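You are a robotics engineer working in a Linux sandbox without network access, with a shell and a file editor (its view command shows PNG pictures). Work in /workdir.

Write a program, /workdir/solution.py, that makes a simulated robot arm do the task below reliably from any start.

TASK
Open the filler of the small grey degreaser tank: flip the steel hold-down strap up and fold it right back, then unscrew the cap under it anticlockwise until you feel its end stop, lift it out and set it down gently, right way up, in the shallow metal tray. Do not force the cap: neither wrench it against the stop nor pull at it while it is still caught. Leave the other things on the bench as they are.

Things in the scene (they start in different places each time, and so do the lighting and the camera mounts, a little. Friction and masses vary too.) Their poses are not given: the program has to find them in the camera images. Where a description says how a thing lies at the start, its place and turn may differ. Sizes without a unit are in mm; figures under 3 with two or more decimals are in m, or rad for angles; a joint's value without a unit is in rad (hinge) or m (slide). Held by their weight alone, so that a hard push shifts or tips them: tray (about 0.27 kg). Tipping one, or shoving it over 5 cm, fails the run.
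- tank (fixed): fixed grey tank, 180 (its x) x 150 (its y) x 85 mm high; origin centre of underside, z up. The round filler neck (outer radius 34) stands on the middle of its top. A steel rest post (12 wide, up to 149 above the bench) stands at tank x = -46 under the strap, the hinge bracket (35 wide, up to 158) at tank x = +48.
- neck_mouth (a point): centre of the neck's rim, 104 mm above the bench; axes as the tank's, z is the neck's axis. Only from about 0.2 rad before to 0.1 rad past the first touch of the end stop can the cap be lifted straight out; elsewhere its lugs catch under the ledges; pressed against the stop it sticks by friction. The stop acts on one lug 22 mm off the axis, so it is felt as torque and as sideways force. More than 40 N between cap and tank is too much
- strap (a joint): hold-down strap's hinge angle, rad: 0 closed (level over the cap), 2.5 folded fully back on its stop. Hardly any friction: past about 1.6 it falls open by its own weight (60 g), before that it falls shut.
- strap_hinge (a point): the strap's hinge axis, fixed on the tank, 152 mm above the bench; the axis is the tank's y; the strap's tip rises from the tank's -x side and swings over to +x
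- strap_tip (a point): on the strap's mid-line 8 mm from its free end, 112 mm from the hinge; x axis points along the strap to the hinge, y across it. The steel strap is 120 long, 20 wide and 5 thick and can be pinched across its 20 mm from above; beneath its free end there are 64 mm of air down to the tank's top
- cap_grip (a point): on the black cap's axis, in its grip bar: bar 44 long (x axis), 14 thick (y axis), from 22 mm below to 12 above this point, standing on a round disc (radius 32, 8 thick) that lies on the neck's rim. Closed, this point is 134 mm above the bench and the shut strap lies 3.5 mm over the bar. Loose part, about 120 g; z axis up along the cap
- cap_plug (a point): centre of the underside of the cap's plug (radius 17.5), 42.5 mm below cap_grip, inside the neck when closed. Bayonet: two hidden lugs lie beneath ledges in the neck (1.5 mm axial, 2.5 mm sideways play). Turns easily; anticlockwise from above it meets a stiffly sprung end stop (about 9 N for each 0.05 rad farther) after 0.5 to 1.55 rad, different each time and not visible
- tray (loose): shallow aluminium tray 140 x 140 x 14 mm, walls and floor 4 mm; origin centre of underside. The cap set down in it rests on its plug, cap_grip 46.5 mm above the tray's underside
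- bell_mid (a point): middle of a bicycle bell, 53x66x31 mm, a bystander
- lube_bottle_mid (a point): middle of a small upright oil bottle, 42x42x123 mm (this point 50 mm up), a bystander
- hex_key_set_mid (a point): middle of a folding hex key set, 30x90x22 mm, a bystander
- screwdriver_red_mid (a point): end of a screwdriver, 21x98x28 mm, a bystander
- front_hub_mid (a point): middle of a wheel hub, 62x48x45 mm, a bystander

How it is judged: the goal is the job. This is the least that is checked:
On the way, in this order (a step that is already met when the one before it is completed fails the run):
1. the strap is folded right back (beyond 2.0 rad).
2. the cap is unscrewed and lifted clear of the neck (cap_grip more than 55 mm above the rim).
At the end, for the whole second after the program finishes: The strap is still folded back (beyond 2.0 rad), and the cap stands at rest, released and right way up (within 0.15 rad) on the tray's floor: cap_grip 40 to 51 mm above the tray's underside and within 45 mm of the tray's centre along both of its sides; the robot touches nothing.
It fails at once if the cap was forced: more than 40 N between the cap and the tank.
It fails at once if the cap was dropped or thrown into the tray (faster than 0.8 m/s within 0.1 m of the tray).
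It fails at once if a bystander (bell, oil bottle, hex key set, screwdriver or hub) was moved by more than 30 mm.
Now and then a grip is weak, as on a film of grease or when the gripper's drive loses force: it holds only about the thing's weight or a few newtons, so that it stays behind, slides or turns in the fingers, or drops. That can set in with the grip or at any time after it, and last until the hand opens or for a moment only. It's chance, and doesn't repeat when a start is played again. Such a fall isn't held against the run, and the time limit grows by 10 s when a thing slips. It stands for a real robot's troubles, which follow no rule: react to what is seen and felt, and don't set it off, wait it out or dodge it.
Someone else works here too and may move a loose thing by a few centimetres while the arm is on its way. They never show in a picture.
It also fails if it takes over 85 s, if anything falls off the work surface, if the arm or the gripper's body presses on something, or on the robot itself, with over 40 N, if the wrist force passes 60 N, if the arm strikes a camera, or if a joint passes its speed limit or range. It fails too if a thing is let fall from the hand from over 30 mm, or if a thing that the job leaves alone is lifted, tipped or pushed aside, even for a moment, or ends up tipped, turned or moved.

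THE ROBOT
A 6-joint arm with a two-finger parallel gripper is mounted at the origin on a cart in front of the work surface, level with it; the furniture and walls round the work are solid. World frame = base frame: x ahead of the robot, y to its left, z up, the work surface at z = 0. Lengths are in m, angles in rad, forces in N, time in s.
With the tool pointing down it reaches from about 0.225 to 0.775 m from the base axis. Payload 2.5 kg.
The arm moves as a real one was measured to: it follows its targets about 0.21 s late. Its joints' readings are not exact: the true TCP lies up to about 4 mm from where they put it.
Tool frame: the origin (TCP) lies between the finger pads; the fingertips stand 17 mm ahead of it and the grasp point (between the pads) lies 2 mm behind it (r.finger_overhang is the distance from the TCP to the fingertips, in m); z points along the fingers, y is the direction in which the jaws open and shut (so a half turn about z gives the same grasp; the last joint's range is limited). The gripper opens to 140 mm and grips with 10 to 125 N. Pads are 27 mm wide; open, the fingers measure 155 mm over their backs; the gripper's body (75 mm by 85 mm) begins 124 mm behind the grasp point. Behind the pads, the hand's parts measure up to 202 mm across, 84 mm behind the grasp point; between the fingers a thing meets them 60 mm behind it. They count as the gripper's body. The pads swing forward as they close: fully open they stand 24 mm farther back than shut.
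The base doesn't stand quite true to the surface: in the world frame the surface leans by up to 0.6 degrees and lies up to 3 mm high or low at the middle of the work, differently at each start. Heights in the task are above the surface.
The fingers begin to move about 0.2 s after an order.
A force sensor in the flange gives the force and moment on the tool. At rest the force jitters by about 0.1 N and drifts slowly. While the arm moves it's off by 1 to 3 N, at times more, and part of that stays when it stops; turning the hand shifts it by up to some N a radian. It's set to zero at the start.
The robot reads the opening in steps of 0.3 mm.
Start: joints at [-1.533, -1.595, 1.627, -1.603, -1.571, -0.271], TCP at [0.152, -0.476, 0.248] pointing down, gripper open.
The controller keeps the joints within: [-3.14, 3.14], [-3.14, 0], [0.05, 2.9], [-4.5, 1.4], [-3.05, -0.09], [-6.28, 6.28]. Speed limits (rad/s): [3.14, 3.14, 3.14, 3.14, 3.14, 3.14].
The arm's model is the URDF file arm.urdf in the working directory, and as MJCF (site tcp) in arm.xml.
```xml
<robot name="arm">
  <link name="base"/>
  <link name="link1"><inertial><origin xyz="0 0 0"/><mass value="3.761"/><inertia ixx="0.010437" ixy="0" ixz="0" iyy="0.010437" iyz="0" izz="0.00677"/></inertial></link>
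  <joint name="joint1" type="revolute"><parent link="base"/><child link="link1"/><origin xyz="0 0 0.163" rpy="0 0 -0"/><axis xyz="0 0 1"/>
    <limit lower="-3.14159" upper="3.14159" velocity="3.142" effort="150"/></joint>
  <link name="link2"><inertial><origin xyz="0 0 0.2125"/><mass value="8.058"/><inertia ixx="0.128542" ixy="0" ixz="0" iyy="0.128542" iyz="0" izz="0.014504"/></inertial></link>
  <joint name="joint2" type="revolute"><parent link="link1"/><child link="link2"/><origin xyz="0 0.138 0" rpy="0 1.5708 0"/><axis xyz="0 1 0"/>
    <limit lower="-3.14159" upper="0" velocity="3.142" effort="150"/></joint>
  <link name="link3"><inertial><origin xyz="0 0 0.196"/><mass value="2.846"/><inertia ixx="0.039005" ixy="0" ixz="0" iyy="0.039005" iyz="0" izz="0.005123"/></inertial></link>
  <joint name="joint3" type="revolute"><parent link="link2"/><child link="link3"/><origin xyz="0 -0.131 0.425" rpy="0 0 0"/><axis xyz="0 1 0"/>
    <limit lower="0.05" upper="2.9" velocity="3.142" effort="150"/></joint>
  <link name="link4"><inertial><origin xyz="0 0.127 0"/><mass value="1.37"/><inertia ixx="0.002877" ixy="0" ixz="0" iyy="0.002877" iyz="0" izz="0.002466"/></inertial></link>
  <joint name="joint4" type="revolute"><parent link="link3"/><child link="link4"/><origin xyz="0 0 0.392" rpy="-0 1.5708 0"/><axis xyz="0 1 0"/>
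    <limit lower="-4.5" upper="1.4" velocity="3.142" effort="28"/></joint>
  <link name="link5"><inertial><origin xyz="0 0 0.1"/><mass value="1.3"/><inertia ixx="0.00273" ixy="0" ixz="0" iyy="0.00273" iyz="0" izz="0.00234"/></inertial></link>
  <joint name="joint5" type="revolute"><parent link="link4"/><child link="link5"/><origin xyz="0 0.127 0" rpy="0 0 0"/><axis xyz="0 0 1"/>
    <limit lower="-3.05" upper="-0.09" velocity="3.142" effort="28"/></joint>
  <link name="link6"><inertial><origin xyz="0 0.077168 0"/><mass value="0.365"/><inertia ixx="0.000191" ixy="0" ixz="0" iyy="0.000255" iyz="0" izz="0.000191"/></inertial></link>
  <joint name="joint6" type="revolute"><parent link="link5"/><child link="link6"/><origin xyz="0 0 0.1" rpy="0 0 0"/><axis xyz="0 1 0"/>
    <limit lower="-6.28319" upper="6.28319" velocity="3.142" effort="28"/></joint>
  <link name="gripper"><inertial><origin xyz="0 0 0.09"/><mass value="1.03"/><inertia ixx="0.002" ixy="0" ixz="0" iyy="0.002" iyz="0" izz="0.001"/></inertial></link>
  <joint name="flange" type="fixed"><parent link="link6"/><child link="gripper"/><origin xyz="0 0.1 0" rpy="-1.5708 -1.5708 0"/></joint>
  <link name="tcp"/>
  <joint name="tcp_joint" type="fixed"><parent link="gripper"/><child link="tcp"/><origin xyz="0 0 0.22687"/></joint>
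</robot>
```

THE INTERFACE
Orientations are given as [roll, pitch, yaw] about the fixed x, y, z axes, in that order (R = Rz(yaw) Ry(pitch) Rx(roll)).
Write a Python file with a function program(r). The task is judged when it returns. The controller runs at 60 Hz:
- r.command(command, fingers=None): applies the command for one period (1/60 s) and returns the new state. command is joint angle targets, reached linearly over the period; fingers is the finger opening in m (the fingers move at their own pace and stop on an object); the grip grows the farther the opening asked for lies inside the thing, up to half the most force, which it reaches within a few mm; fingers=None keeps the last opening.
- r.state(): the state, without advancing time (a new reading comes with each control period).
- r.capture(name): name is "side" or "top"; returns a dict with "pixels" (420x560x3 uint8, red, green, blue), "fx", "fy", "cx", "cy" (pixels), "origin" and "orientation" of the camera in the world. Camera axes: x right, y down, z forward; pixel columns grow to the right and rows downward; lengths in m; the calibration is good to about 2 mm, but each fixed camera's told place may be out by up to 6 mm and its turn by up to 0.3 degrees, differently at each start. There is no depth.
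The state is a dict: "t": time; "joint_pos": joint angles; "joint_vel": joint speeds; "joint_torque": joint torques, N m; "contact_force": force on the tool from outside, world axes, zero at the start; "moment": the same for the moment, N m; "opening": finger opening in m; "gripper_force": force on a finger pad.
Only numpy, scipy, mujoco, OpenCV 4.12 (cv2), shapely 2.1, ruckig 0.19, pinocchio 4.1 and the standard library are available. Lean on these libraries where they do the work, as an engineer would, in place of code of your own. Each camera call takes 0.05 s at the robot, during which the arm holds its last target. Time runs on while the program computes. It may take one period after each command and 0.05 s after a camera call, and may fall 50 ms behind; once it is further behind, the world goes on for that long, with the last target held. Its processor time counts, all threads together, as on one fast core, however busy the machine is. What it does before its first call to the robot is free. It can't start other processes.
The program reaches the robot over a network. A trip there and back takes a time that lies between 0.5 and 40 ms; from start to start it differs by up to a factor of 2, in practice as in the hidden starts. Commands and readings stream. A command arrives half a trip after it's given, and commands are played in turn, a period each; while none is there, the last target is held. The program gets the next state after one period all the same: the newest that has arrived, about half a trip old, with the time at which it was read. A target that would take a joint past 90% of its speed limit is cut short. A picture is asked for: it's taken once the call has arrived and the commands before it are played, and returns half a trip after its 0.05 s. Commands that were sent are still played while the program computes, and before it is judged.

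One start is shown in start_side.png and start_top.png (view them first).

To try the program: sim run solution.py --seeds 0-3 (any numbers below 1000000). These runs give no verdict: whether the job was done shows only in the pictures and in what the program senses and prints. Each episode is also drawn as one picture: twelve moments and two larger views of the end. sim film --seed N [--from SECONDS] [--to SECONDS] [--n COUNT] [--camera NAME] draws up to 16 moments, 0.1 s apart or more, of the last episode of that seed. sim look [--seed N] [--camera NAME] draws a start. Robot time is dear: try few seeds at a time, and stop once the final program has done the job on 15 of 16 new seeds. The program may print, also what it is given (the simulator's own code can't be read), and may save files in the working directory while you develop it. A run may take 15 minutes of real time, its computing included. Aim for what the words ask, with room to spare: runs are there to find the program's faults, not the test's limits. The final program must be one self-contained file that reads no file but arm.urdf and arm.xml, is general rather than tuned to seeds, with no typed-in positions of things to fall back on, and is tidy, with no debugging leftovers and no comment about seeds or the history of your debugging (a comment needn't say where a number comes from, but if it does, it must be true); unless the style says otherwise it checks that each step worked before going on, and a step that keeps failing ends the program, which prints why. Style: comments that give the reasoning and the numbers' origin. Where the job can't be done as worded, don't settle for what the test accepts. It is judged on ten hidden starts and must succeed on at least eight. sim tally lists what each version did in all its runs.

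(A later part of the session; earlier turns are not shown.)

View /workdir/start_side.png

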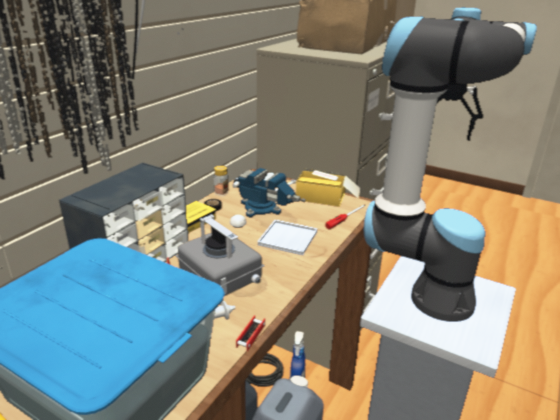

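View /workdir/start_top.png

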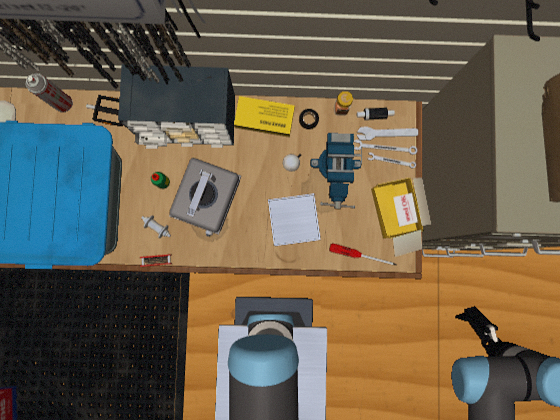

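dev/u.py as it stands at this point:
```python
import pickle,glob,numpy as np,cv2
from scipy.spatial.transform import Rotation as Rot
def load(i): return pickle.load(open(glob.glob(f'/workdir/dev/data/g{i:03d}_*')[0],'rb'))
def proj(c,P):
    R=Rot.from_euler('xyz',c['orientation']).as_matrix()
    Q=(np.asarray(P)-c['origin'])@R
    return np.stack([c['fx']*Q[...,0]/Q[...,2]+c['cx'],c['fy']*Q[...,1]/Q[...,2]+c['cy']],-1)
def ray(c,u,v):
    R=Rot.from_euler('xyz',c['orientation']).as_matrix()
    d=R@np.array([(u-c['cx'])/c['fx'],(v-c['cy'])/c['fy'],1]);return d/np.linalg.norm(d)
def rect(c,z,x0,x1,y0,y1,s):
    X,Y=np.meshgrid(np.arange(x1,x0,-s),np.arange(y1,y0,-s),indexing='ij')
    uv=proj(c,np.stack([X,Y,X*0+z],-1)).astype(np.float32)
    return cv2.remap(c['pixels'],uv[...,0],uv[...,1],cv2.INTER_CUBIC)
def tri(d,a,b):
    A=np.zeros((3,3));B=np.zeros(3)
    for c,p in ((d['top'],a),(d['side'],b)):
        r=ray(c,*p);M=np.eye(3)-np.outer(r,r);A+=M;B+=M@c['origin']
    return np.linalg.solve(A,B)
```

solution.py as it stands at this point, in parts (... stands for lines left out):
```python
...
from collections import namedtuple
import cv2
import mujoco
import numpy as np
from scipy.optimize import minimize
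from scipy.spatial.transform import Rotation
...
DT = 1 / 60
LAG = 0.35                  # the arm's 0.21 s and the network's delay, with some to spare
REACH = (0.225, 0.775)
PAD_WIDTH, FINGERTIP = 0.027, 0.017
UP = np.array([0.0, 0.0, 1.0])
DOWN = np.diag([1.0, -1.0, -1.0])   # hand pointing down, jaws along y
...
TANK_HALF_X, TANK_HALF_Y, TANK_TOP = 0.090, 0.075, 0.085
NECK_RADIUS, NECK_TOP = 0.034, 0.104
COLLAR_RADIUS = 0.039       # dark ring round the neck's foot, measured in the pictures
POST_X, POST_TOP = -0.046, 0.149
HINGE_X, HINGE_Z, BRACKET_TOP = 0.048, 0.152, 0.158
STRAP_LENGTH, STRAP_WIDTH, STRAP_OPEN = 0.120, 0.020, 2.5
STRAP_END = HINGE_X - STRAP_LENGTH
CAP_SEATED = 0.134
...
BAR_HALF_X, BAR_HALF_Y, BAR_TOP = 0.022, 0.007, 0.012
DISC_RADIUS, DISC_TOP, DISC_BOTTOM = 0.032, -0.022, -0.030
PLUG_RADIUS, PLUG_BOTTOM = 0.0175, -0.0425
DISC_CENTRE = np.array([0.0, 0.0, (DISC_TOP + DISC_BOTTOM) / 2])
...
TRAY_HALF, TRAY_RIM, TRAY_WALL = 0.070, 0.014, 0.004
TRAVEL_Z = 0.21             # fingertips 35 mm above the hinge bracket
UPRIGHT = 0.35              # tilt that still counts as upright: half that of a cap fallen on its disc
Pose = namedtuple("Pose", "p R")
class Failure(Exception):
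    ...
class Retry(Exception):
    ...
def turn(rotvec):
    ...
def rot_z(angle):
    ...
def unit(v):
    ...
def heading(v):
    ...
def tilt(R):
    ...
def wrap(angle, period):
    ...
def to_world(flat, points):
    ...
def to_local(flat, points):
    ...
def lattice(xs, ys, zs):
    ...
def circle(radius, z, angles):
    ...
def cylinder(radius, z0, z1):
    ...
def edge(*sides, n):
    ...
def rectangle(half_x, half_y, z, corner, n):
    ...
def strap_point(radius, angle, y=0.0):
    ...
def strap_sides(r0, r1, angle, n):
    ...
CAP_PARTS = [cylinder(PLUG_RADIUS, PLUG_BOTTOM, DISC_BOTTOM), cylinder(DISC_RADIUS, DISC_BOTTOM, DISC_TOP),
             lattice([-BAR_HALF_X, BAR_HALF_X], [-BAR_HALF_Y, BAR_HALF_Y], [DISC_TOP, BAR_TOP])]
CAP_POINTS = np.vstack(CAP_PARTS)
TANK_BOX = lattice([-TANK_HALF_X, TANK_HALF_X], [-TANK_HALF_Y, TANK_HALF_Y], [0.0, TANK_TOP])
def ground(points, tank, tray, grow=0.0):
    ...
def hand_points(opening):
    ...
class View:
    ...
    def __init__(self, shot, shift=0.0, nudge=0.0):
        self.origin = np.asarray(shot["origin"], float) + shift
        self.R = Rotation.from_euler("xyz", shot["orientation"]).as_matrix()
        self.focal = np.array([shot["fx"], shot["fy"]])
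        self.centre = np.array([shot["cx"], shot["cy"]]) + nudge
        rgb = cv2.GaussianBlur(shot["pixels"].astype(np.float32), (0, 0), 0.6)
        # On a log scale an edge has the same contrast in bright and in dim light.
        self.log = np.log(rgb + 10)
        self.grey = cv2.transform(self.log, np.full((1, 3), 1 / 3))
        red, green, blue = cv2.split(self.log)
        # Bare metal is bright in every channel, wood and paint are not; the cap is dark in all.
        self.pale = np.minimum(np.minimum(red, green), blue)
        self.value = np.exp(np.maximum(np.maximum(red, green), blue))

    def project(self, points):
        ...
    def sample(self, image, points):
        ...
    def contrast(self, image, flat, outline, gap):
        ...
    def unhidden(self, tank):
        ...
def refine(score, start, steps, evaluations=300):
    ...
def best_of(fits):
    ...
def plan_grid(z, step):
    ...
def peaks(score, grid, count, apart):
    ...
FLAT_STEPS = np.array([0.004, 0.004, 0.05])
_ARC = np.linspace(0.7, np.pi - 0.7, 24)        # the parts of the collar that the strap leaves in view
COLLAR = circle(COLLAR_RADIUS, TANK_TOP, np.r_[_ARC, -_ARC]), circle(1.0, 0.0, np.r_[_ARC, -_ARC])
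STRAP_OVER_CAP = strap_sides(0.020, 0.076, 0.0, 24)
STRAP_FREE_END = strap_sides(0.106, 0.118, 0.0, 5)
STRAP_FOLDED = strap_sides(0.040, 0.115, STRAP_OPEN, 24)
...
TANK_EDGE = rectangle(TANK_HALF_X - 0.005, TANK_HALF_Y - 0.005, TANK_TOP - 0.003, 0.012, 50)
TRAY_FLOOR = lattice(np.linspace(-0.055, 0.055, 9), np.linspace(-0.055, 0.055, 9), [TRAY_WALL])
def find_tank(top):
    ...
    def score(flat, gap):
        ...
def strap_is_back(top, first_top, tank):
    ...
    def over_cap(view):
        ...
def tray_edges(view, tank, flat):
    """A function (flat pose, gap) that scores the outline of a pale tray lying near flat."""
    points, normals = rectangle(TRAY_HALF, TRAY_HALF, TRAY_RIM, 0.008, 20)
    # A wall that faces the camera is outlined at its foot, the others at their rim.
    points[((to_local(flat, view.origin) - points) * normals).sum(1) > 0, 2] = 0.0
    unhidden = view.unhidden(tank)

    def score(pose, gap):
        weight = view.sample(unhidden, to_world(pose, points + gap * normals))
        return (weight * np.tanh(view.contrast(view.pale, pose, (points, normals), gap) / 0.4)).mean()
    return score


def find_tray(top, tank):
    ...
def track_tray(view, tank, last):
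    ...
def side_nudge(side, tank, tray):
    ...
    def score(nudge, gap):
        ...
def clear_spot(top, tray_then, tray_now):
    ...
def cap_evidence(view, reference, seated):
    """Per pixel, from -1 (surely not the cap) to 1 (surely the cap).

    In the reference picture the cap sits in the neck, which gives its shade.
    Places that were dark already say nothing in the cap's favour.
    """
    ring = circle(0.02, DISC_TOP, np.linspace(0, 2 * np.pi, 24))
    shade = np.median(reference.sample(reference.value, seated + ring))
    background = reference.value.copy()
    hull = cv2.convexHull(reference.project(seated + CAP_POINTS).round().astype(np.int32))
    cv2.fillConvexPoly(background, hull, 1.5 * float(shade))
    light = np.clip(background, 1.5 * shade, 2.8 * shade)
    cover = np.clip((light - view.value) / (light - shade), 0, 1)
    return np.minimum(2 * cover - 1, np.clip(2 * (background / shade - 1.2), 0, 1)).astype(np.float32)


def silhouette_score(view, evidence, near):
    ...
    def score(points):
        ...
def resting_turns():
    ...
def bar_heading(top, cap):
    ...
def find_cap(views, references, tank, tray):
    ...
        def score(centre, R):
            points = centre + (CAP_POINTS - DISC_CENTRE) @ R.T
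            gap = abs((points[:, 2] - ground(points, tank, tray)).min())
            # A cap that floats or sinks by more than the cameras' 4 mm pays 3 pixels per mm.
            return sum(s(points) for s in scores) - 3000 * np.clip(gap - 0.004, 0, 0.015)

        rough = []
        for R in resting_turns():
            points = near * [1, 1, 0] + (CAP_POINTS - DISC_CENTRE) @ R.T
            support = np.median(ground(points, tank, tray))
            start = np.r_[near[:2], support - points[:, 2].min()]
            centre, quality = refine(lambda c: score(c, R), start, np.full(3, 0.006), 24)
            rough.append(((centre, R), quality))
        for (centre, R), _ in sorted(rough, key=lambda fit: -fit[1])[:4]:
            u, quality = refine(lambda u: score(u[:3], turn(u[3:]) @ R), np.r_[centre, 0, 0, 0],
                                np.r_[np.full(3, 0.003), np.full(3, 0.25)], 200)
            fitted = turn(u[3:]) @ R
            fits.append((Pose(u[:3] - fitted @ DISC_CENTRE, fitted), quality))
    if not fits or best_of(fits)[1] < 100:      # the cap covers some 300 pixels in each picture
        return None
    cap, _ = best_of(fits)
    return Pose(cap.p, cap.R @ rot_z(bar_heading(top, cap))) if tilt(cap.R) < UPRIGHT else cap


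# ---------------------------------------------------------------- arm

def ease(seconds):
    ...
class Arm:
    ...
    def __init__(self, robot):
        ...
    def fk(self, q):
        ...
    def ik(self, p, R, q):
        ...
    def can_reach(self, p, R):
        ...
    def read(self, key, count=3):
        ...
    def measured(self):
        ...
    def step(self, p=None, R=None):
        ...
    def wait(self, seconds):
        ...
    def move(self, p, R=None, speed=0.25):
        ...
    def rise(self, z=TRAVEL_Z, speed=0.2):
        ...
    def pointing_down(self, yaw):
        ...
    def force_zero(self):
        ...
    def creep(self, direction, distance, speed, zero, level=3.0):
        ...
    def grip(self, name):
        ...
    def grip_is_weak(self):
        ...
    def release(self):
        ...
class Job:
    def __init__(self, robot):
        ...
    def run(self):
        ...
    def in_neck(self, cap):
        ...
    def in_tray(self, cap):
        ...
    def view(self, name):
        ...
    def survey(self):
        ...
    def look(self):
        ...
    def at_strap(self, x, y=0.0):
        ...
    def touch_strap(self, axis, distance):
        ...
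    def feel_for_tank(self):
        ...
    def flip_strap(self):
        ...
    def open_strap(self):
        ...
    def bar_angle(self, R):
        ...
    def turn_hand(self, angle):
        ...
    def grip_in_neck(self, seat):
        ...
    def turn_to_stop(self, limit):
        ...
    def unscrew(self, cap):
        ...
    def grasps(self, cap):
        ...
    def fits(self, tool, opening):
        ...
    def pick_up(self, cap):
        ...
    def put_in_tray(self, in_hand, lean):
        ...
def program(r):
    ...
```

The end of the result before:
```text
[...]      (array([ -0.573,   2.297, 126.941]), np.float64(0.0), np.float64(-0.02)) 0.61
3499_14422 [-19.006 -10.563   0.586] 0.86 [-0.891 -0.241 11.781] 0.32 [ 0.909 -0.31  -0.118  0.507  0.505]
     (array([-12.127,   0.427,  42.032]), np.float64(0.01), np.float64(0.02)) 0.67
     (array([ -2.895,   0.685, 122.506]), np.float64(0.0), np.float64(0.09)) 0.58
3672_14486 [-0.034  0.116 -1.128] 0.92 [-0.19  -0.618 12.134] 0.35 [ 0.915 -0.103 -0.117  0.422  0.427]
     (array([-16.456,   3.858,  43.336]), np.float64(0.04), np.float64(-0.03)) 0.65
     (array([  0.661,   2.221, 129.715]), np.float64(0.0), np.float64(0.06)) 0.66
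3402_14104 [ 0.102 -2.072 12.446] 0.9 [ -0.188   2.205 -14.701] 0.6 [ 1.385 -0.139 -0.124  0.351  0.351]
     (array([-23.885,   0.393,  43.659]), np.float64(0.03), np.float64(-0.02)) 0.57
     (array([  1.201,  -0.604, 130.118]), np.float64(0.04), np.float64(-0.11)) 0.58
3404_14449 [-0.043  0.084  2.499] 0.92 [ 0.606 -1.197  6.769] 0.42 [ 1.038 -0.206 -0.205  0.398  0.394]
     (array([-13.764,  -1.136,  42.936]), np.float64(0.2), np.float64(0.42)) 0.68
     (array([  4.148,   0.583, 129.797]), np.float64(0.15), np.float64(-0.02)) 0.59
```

```bash
cd /workdir/dev; cat > t3.py <<'E'
import sys,time,glob,pickle; sys.path.insert(0,'/workdir')
from solution import *
from u import load
def crop(v,img,p,h=30,z=5):
    c=v.project(p).round().astype(int);return cv2.resize(img[c[1]-h:c[1]+h,c[0]-h:c[0]+h],None,fx=z,fy=z,interpolation=cv2.INTER_NEAREST),c-h
def draw(v,img,p,cap):
    im,o=crop(v,img,p)
    for part in CAP_PARTS:
        cv2.polylines(im,[cv2.convexHull(((v.project(cap.p+part@cap.R.T)-o+.5)*5).astype(np.int32))],True,(0,0,255))
    return im
def ev(e): return cv2.cvtColor(((e+1)*127).astype(np.uint8),cv2.COLOR_GRAY2BGR)
if __name__=='__main__':
  rows=[]
  for f in ('3437_14429','3622_14123','3404_14449'):
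    sh=[s[2] for s in pickle.load(open(f'logs/{f}.pkl','rb'))[1]]
    v=View(sh[0]);tank=find_tank(v);tray=find_tray(v,tank);n=side_nudge(View(sh[1]),tank,tray)
    V=lambda i:View(sh[i],0.,n if i in(1,3,5,6,8,10) else 0.)
    se=to_world(tank,CAP_SEATED*UP)
    for a,b in((9,10),(2,3)):
        c=find_cap((V(a),V(b)),(V(2),V(3)),tank,tray)
        rows.append(np.hstack([draw(V(i),im,c.p,c) for i,r in((a,2),(b,3)) for im in (sh[i]['pixels'][...,::-1].copy(),ev(cap_evidence(V(i),V(r),se)))]))
  cv2.imwrite('/tmp/a.png',np.vstack(rows))
  rows=[]
  for i in (1,3,14,15):
    d=load(i);v=View(d['top']);tank=find_tank(v);tray=find_tray(v,tank);s=View(d['side'])
    nz=lambda a:cv2.cvtColor(cv2.normalize(a,None,0,255,cv2.NORM_MINMAX).astype(np.uint8),cv2.COLOR_GRAY2BGR)
    p=tray*[1,1,0]
    rows.append(np.hstack([crop(s,d['side']['pixels'][...,::-1],p,50,4)[0],nz(crop(s,s.pale,p,50,4)[0]),nz(crop(s,s.log[...,2]-s.log[...,0],p,50,4)[0])]))
  cv2.imwrite('/tmp/b.png',np.vstack(rows))
E
python t3.py
```

View /tmp/a.png

View /tmp/b.png

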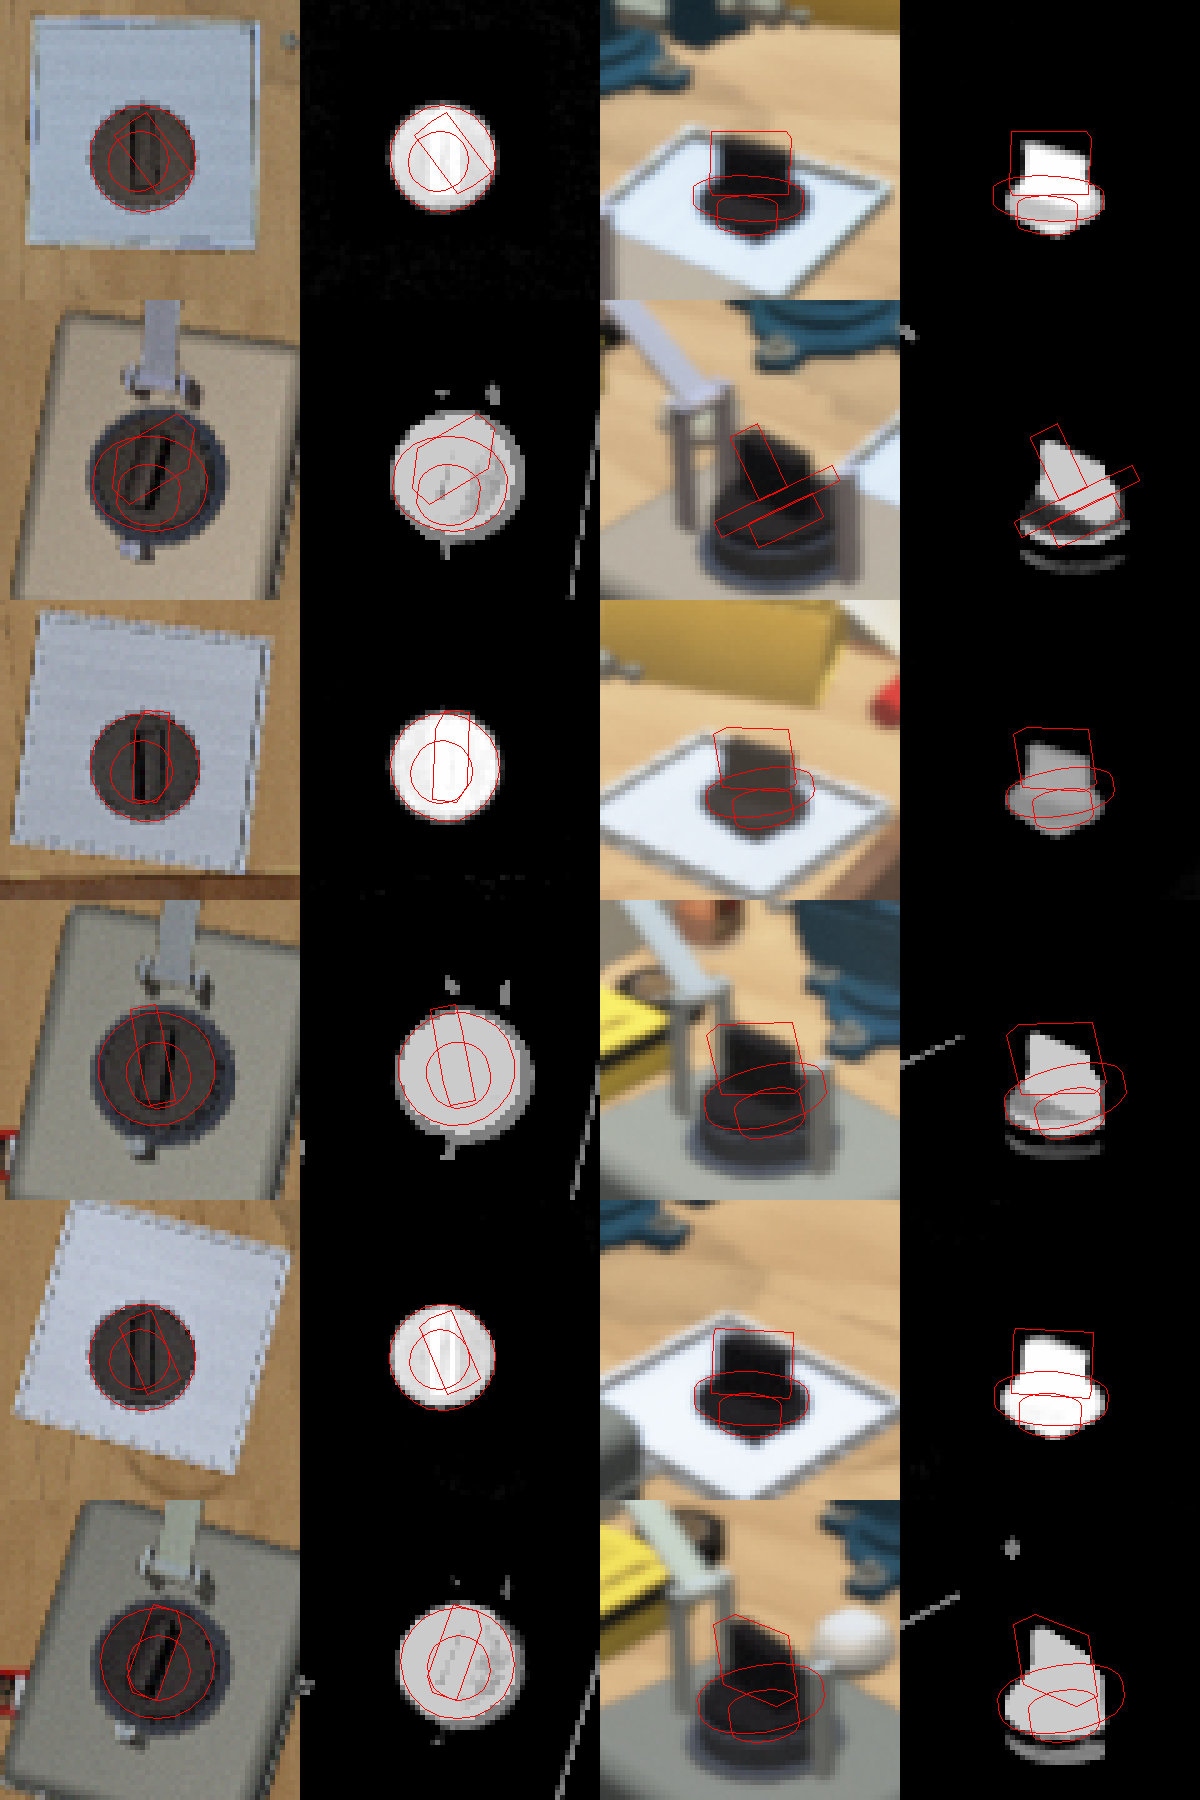

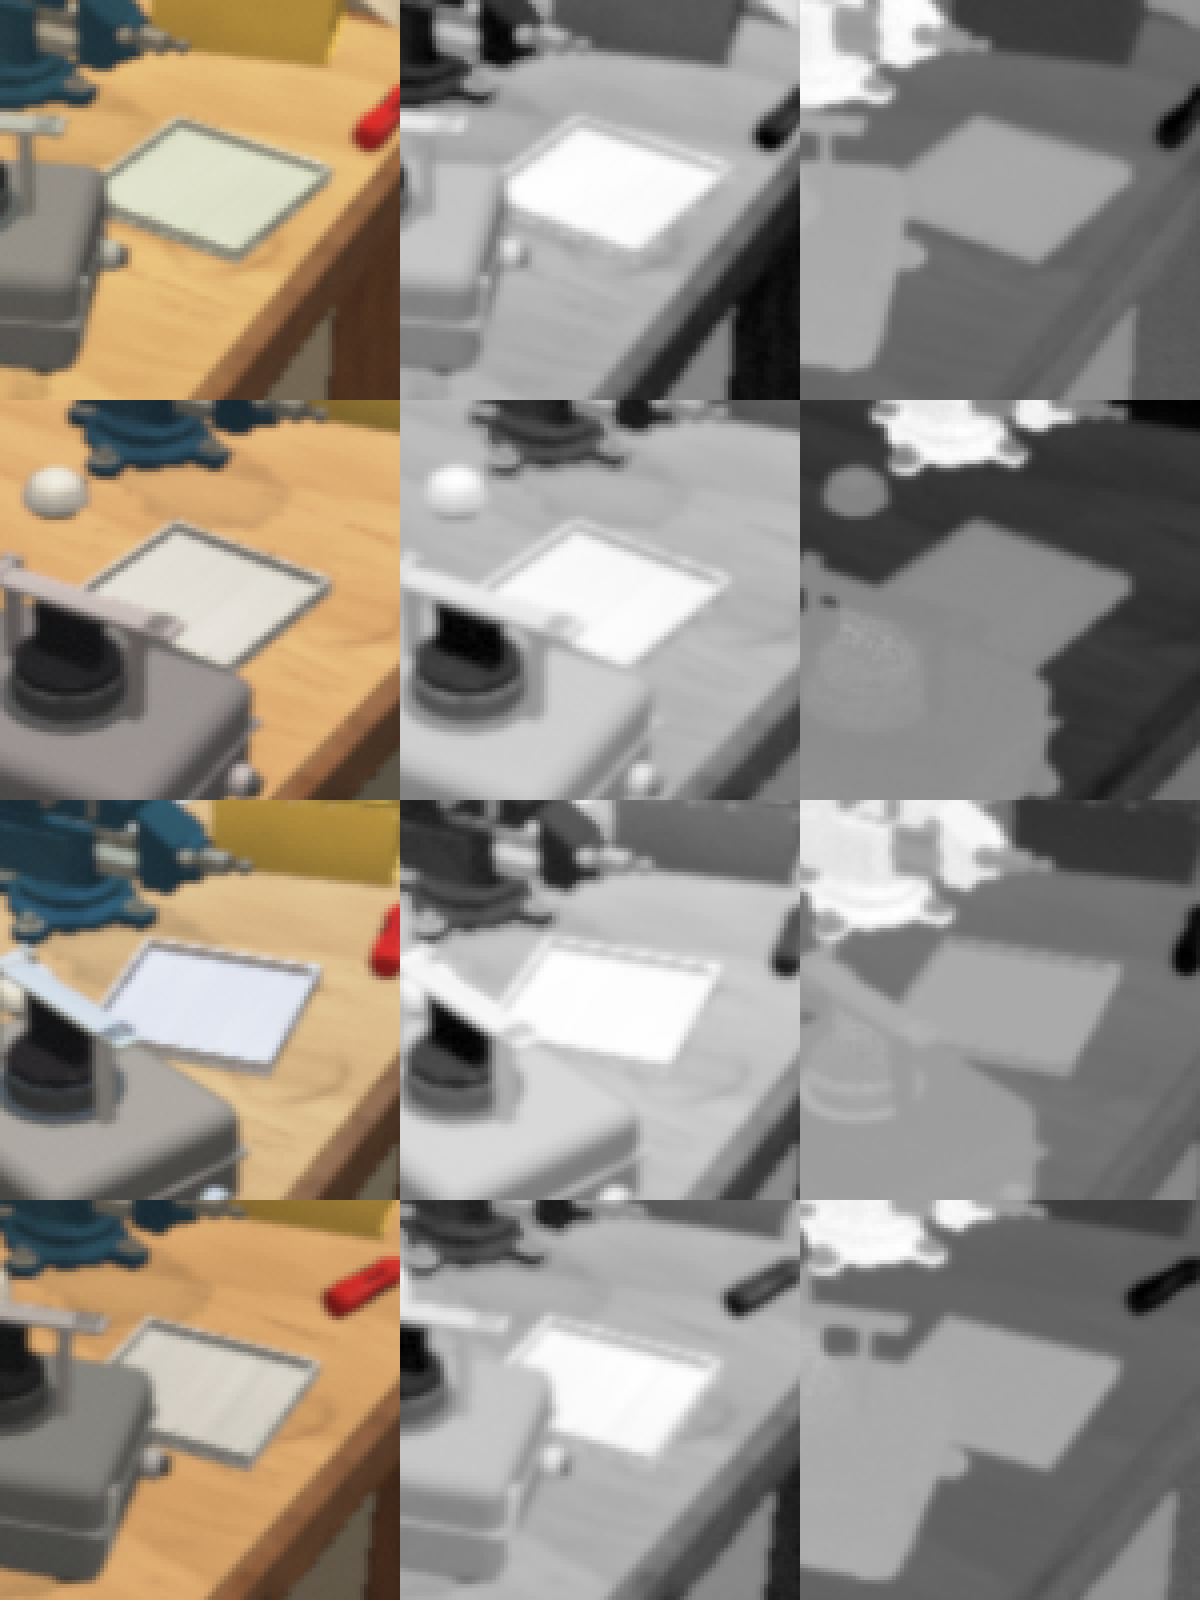

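```bash
cd /workdir; python - <<'E'
s=open('solution.py').read()
def rep(a,b):
    global s
    assert s.count(a)==1,a
    s=s.replace(a,b)
rep("""        self.value = np.exp(""","""        self.cool = blue - red      # the same in light and shade, and far lower for wood than for metal
        self.value = np.exp(""")
rep("view.contrast(view.pale, pose, (points, normals), gap) / 0.4)","view.contrast(view.cool, pose, (points, normals), gap) / 0.4)")
rep("scores the outline of a pale tray lying near flat","scores the outline of a tray lying near flat")
rep("""    ring = circle(0.02, DISC_TOP, np.linspace(0, 2 * np.pi, 24))
    shade = np.median(reference.sample(reference.value, seated + ring))
""","""    ring = circle(0.022, DISC_TOP, np.linspace(0, 2 * np.pi, 24))
    shade = np.percentile(reference.sample(reference.value, seated + ring), 65)
""")
rep("cv2.fillConvexPoly(background, hull, 1.5 * float(shade))","cv2.fillConvexPoly(background, hull, 1.8 * float(shade))")
rep("np.clip(background, 1.5 * shade, 2.8 * shade)","np.clip(background, 1.8 * shade, 4.5 * shade)")
rep("""            fits.append((Pose(u[:3] - fitted @ DISC_CENTRE, fitted), quality))
""","""            fits.append((Pose(u[:3] - fitted @ DISC_CENTRE, fitted), quality))
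        # Free tilt can always gain a few pixels from noise, so an upright cap gets a head start.
        for R in map(rot_z, np.arange(0, np.pi, np.pi / 8)):
            in_mouth = np.linalg.norm(near[:2] - seated[:2]) < NECK_RADIUS
            floor = ground(near[None], tank, tray)[0]
            start = (seated if in_mouth else np.r_[near[:2], floor - PLUG_BOTTOM]) + DISC_CENTRE
            centre, quality = refine(lambda c: score(c, R), start, np.full(3, 0.003), 60)
            fits.append((Pose(centre - DISC_CENTRE, R), quality + 25))
""")
open('solution.py','w').write(s)
E
cd dev; python t2.py; python t3.py
```

View /tmp/a.png

```text
0 [ 0.482  0.19  -0.391] [ 0.484 -0.073  0.207] [1.119 2.714] [0.244 0.318 8.336] 0.68 [0. 0. 0.] 56 0.54
1 [0.491 0.132 0.356] [ 0.415 -0.085 -0.101] [ 0.75  -2.166] [-0.155  0.068  2.559] 0.57 [0. 0. 0.] 58 0.54
2 [ 0.457  0.174 -0.178] [ 0.462 -0.044 -0.055] [-0.926  0.572] [ 0.089 -0.531  5.739] 0.42 [0. 0. 0.] 54 0.5
3 [0.415 0.243 0.07 ] [ 0.473  0.006 -0.041] [-0.824 -0.403] [ 0.186 -0.138 -4.77 ] 0.49 [0. 0. 0.] 57 0.56
4 [ 0.521  0.162 -0.333] [ 0.511 -0.048 -0.037] [-1.63   2.053] [-0.285  0.306  3.47 ] 0.53 [0. 0. 0.] 54 0.54
5 [ 0.456  0.243 -0.342] [ 0.415 -0.069 -0.048] [-1.093 -1.745] [ 0.216 -0.166 22.868] 0.57 [0. 0. 0.] 60 0.56
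6 [ 0.473  0.133 -0.105] [ 0.435 -0.165 -0.288] [-0.52 -1.1 ] [ 0.126  0.256 -5.162] 0.62 [0. 0. 0.] 56 0.56
7 [ 0.532  0.119 -0.217] [ 0.399 -0.157 -0.147] [-1.03   0.901] [ 0.026  0.243 -8.05 ] 0.59 [0. 0. 0.] 54 0.5
8 [0.483 0.176 0.229] [ 0.444 -0.065 -0.192] [ 0.791 -0.99 ] [0.489 0.27  9.892] 0.52 [0. 0. 0.] 56 0.54
9 [0.5   0.206 0.216] [ 0.511 -0.016 -0.296] [0.644 3.108] [-0.317 -0.072 16.676] 0.39 [0. 0. 0.] 53 0.33
10 [ 0.444  0.159 -0.283] [ 0.477 -0.06   0.053] [-0.756  1.121] [-0.437 -0.084 16.141] 0.39 [0. 0. 0.] 56 0.35
11 [ 0.503  0.194 -0.384] [ 0.43  -0.074  0.102] [-5.863 -1.447] [  0.013  -0.172 -12.142] 0.67 [0. 0. 0.] 57 0.34
12 [ 0.518  0.172 -0.26 ] [ 0.438 -0.012 -0.239] [-0.855 -1.55 ] [-0.37  -0.343  6.037] 0.55 [0. 0. 0.] 56 0.47
13 [ 0.537  0.211 -0.198] [ 0.527  0.018 -0.252] [4.785 0.4  ] [-0.216 -0.31   9.974] 0.48 [0. 0. 0.] 55 0.47
14 [ 0.442  0.163 -0.366] [ 0.467 -0.076  0.162] [0.612 2.001] [-0.263  0.282 11.738] 0.49 [0. 0. 0.] 56 0.34
15 [0.475 0.178 0.29 ] [ 0.432 -0.016  0.092] [-1.197 -1.052] [ 0.662 -0.312  0.623] 0.55 [0. 0. 0.] 57 0.34
16 [ 0.539  0.064 -0.125] [ 0.431 -0.178 -0.21 ] [-3.664 -2.431] [ 0.519 -0.219  0.018] 0.53 [0. 0. 0.] 54 0.34
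17 [ 0.476  0.085 -0.11 ] [ 0.407 -0.129 -0.25 ] [-0.061 -2.652] [ 0.226 -0.602 -8.282] 0.58 [0. 0. 0.] 56 0.35
18 [ 0.512  0.119 -0.334] [ 0.46  -0.185  0.246] [0.57  0.298] [-0.044 -0.34   1.742] 0.69 [-10.  -4.   0.] 45 0.35
19 [0.469 0.193 0.281] [ 0.507 -0.012 -0.242] [-0.085 -0.907] [ 0.406  0.173 -3.011] 0.4 [0. 0. 0.] 52 0.37
20 [0.461 0.179 0.02 ] [ 0.46  -0.169 -0.116] [-3.114 -1.194] [-0.141 -0.058 -3.498] 0.65 [-12.  -4.   0.] 45 0.41
21 [ 0.491  0.096 -0.332] [ 0.47  -0.191  0.286] [3.67  0.206] [-0.127 -0.374 25.327] 0.59 [-10.   2.   0.] 45 0.41
3437_14429 [ 0.054 -0.05   0.624] 0.91 [ 0.063 -0.338  2.968] 0.44 [ 0.832 -0.165 -0.142  0.459  0.465]
     (array([-16.636,   0.243,  45.692]), np.float64(0.0), np.float64(0.01)) 0.9
     (array([ -0.406,   0.146, 129.602]), np.float64(0.0), np.float64(-0.09)) 0.85
3616_14443 [ 0.04  -0.25  -8.379] 0.85 [-0.006  0.337  4.774] 0.62 [ 0.767 -0.151 -0.146  0.378  0.379]
     (array([-14.865,  -4.474,  45.462]), np.float64(0.0), np.float64(0.01)) 1.03
     (array([  0.721,   1.574, 129.55 ]), np.float64(0.0), np.float64(-0.01)) 1.07
3622_14123 [ 0.049 -0.121 -1.429] 0.92 [ 0.085  0.156 -5.246] 0.58 [ 0.789 -0.258 -0.209  0.536  0.537]
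     (array([-14.634,  -2.608,  44.696]), np.float64(0.0), np.float64(0.01)) 1.05
     (array([  1.675,   1.757, 129.979]), np.float64(0.0), np.float64(0.06)) 1.28
3486_14351 [ 9.126 13.077 -0.415] 0.94 [ 0.491 -0.417 -4.01 ] 0.5 [ 0.942 -0.342 -0.157  0.553  0.554]
     (array([-14.817,  -5.122,  45.308]), np.float64(0.0), np.float64(0.01)) 1.49
     (array([  0.512,   1.536, 129.603]), np.float64(0.0), np.float64(-0.03)) 1.53
3499_14422 [-19.178 -10.687  -4.729] 0.89 [ 0.665  0.443 13.153] 0.41 [ 0.909 -0.31  -0.118  0.507  0.505]
     (array([-9.217,  1.898, 42.796]), np.float64(0.0), np.float64(-0.02)) 0.94
     (array([  0.2  ,   1.898, 126.989]), np.float64(0.0), np.float64(0.06)) 0.98
3672_14486 [ 0.092 -0.025  2.521] 0.93 [-0.66  -0.121 12.782] 0.41 [ 0.915 -0.103 -0.117  0.422  0.427]
     (array([-15.097,   4.387,  44.812]), np.float64(0.0), np.float64(0.0)) 1.43
     (array([  0.905,   1.434, 130.598]), np.float64(0.0), np.float64(0.06)) 1.34
3402_14104 [-0.049  0.008  1.362] 0.92 [ 0.071 -0.115 -7.753] 0.67 [ 1.385 -0.139 -0.124  0.351  0.351]
     (array([-22.806,   3.521,  45.818]), np.float64(0.0), np.float64(0.01)) 1.2
     (array([  0.591,   0.696, 129.244]), np.float64(0.0), np.float64(-0.07)) 1.29
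3404_14449 [-0.029  0.027  0.696] 0.92 [-0.197 -0.602  2.737] 0.55 [ 1.038 -0.206 -0.205  0.398  0.394]
     (array([-16.047,   2.623,  45.653]), np.float64(0.0), np.float64(-0.03)) 1.42
     (array([ -0.192,   1.565, 127.741]), np.float64(0.0), np.float64(-0.09)) 1.34
```

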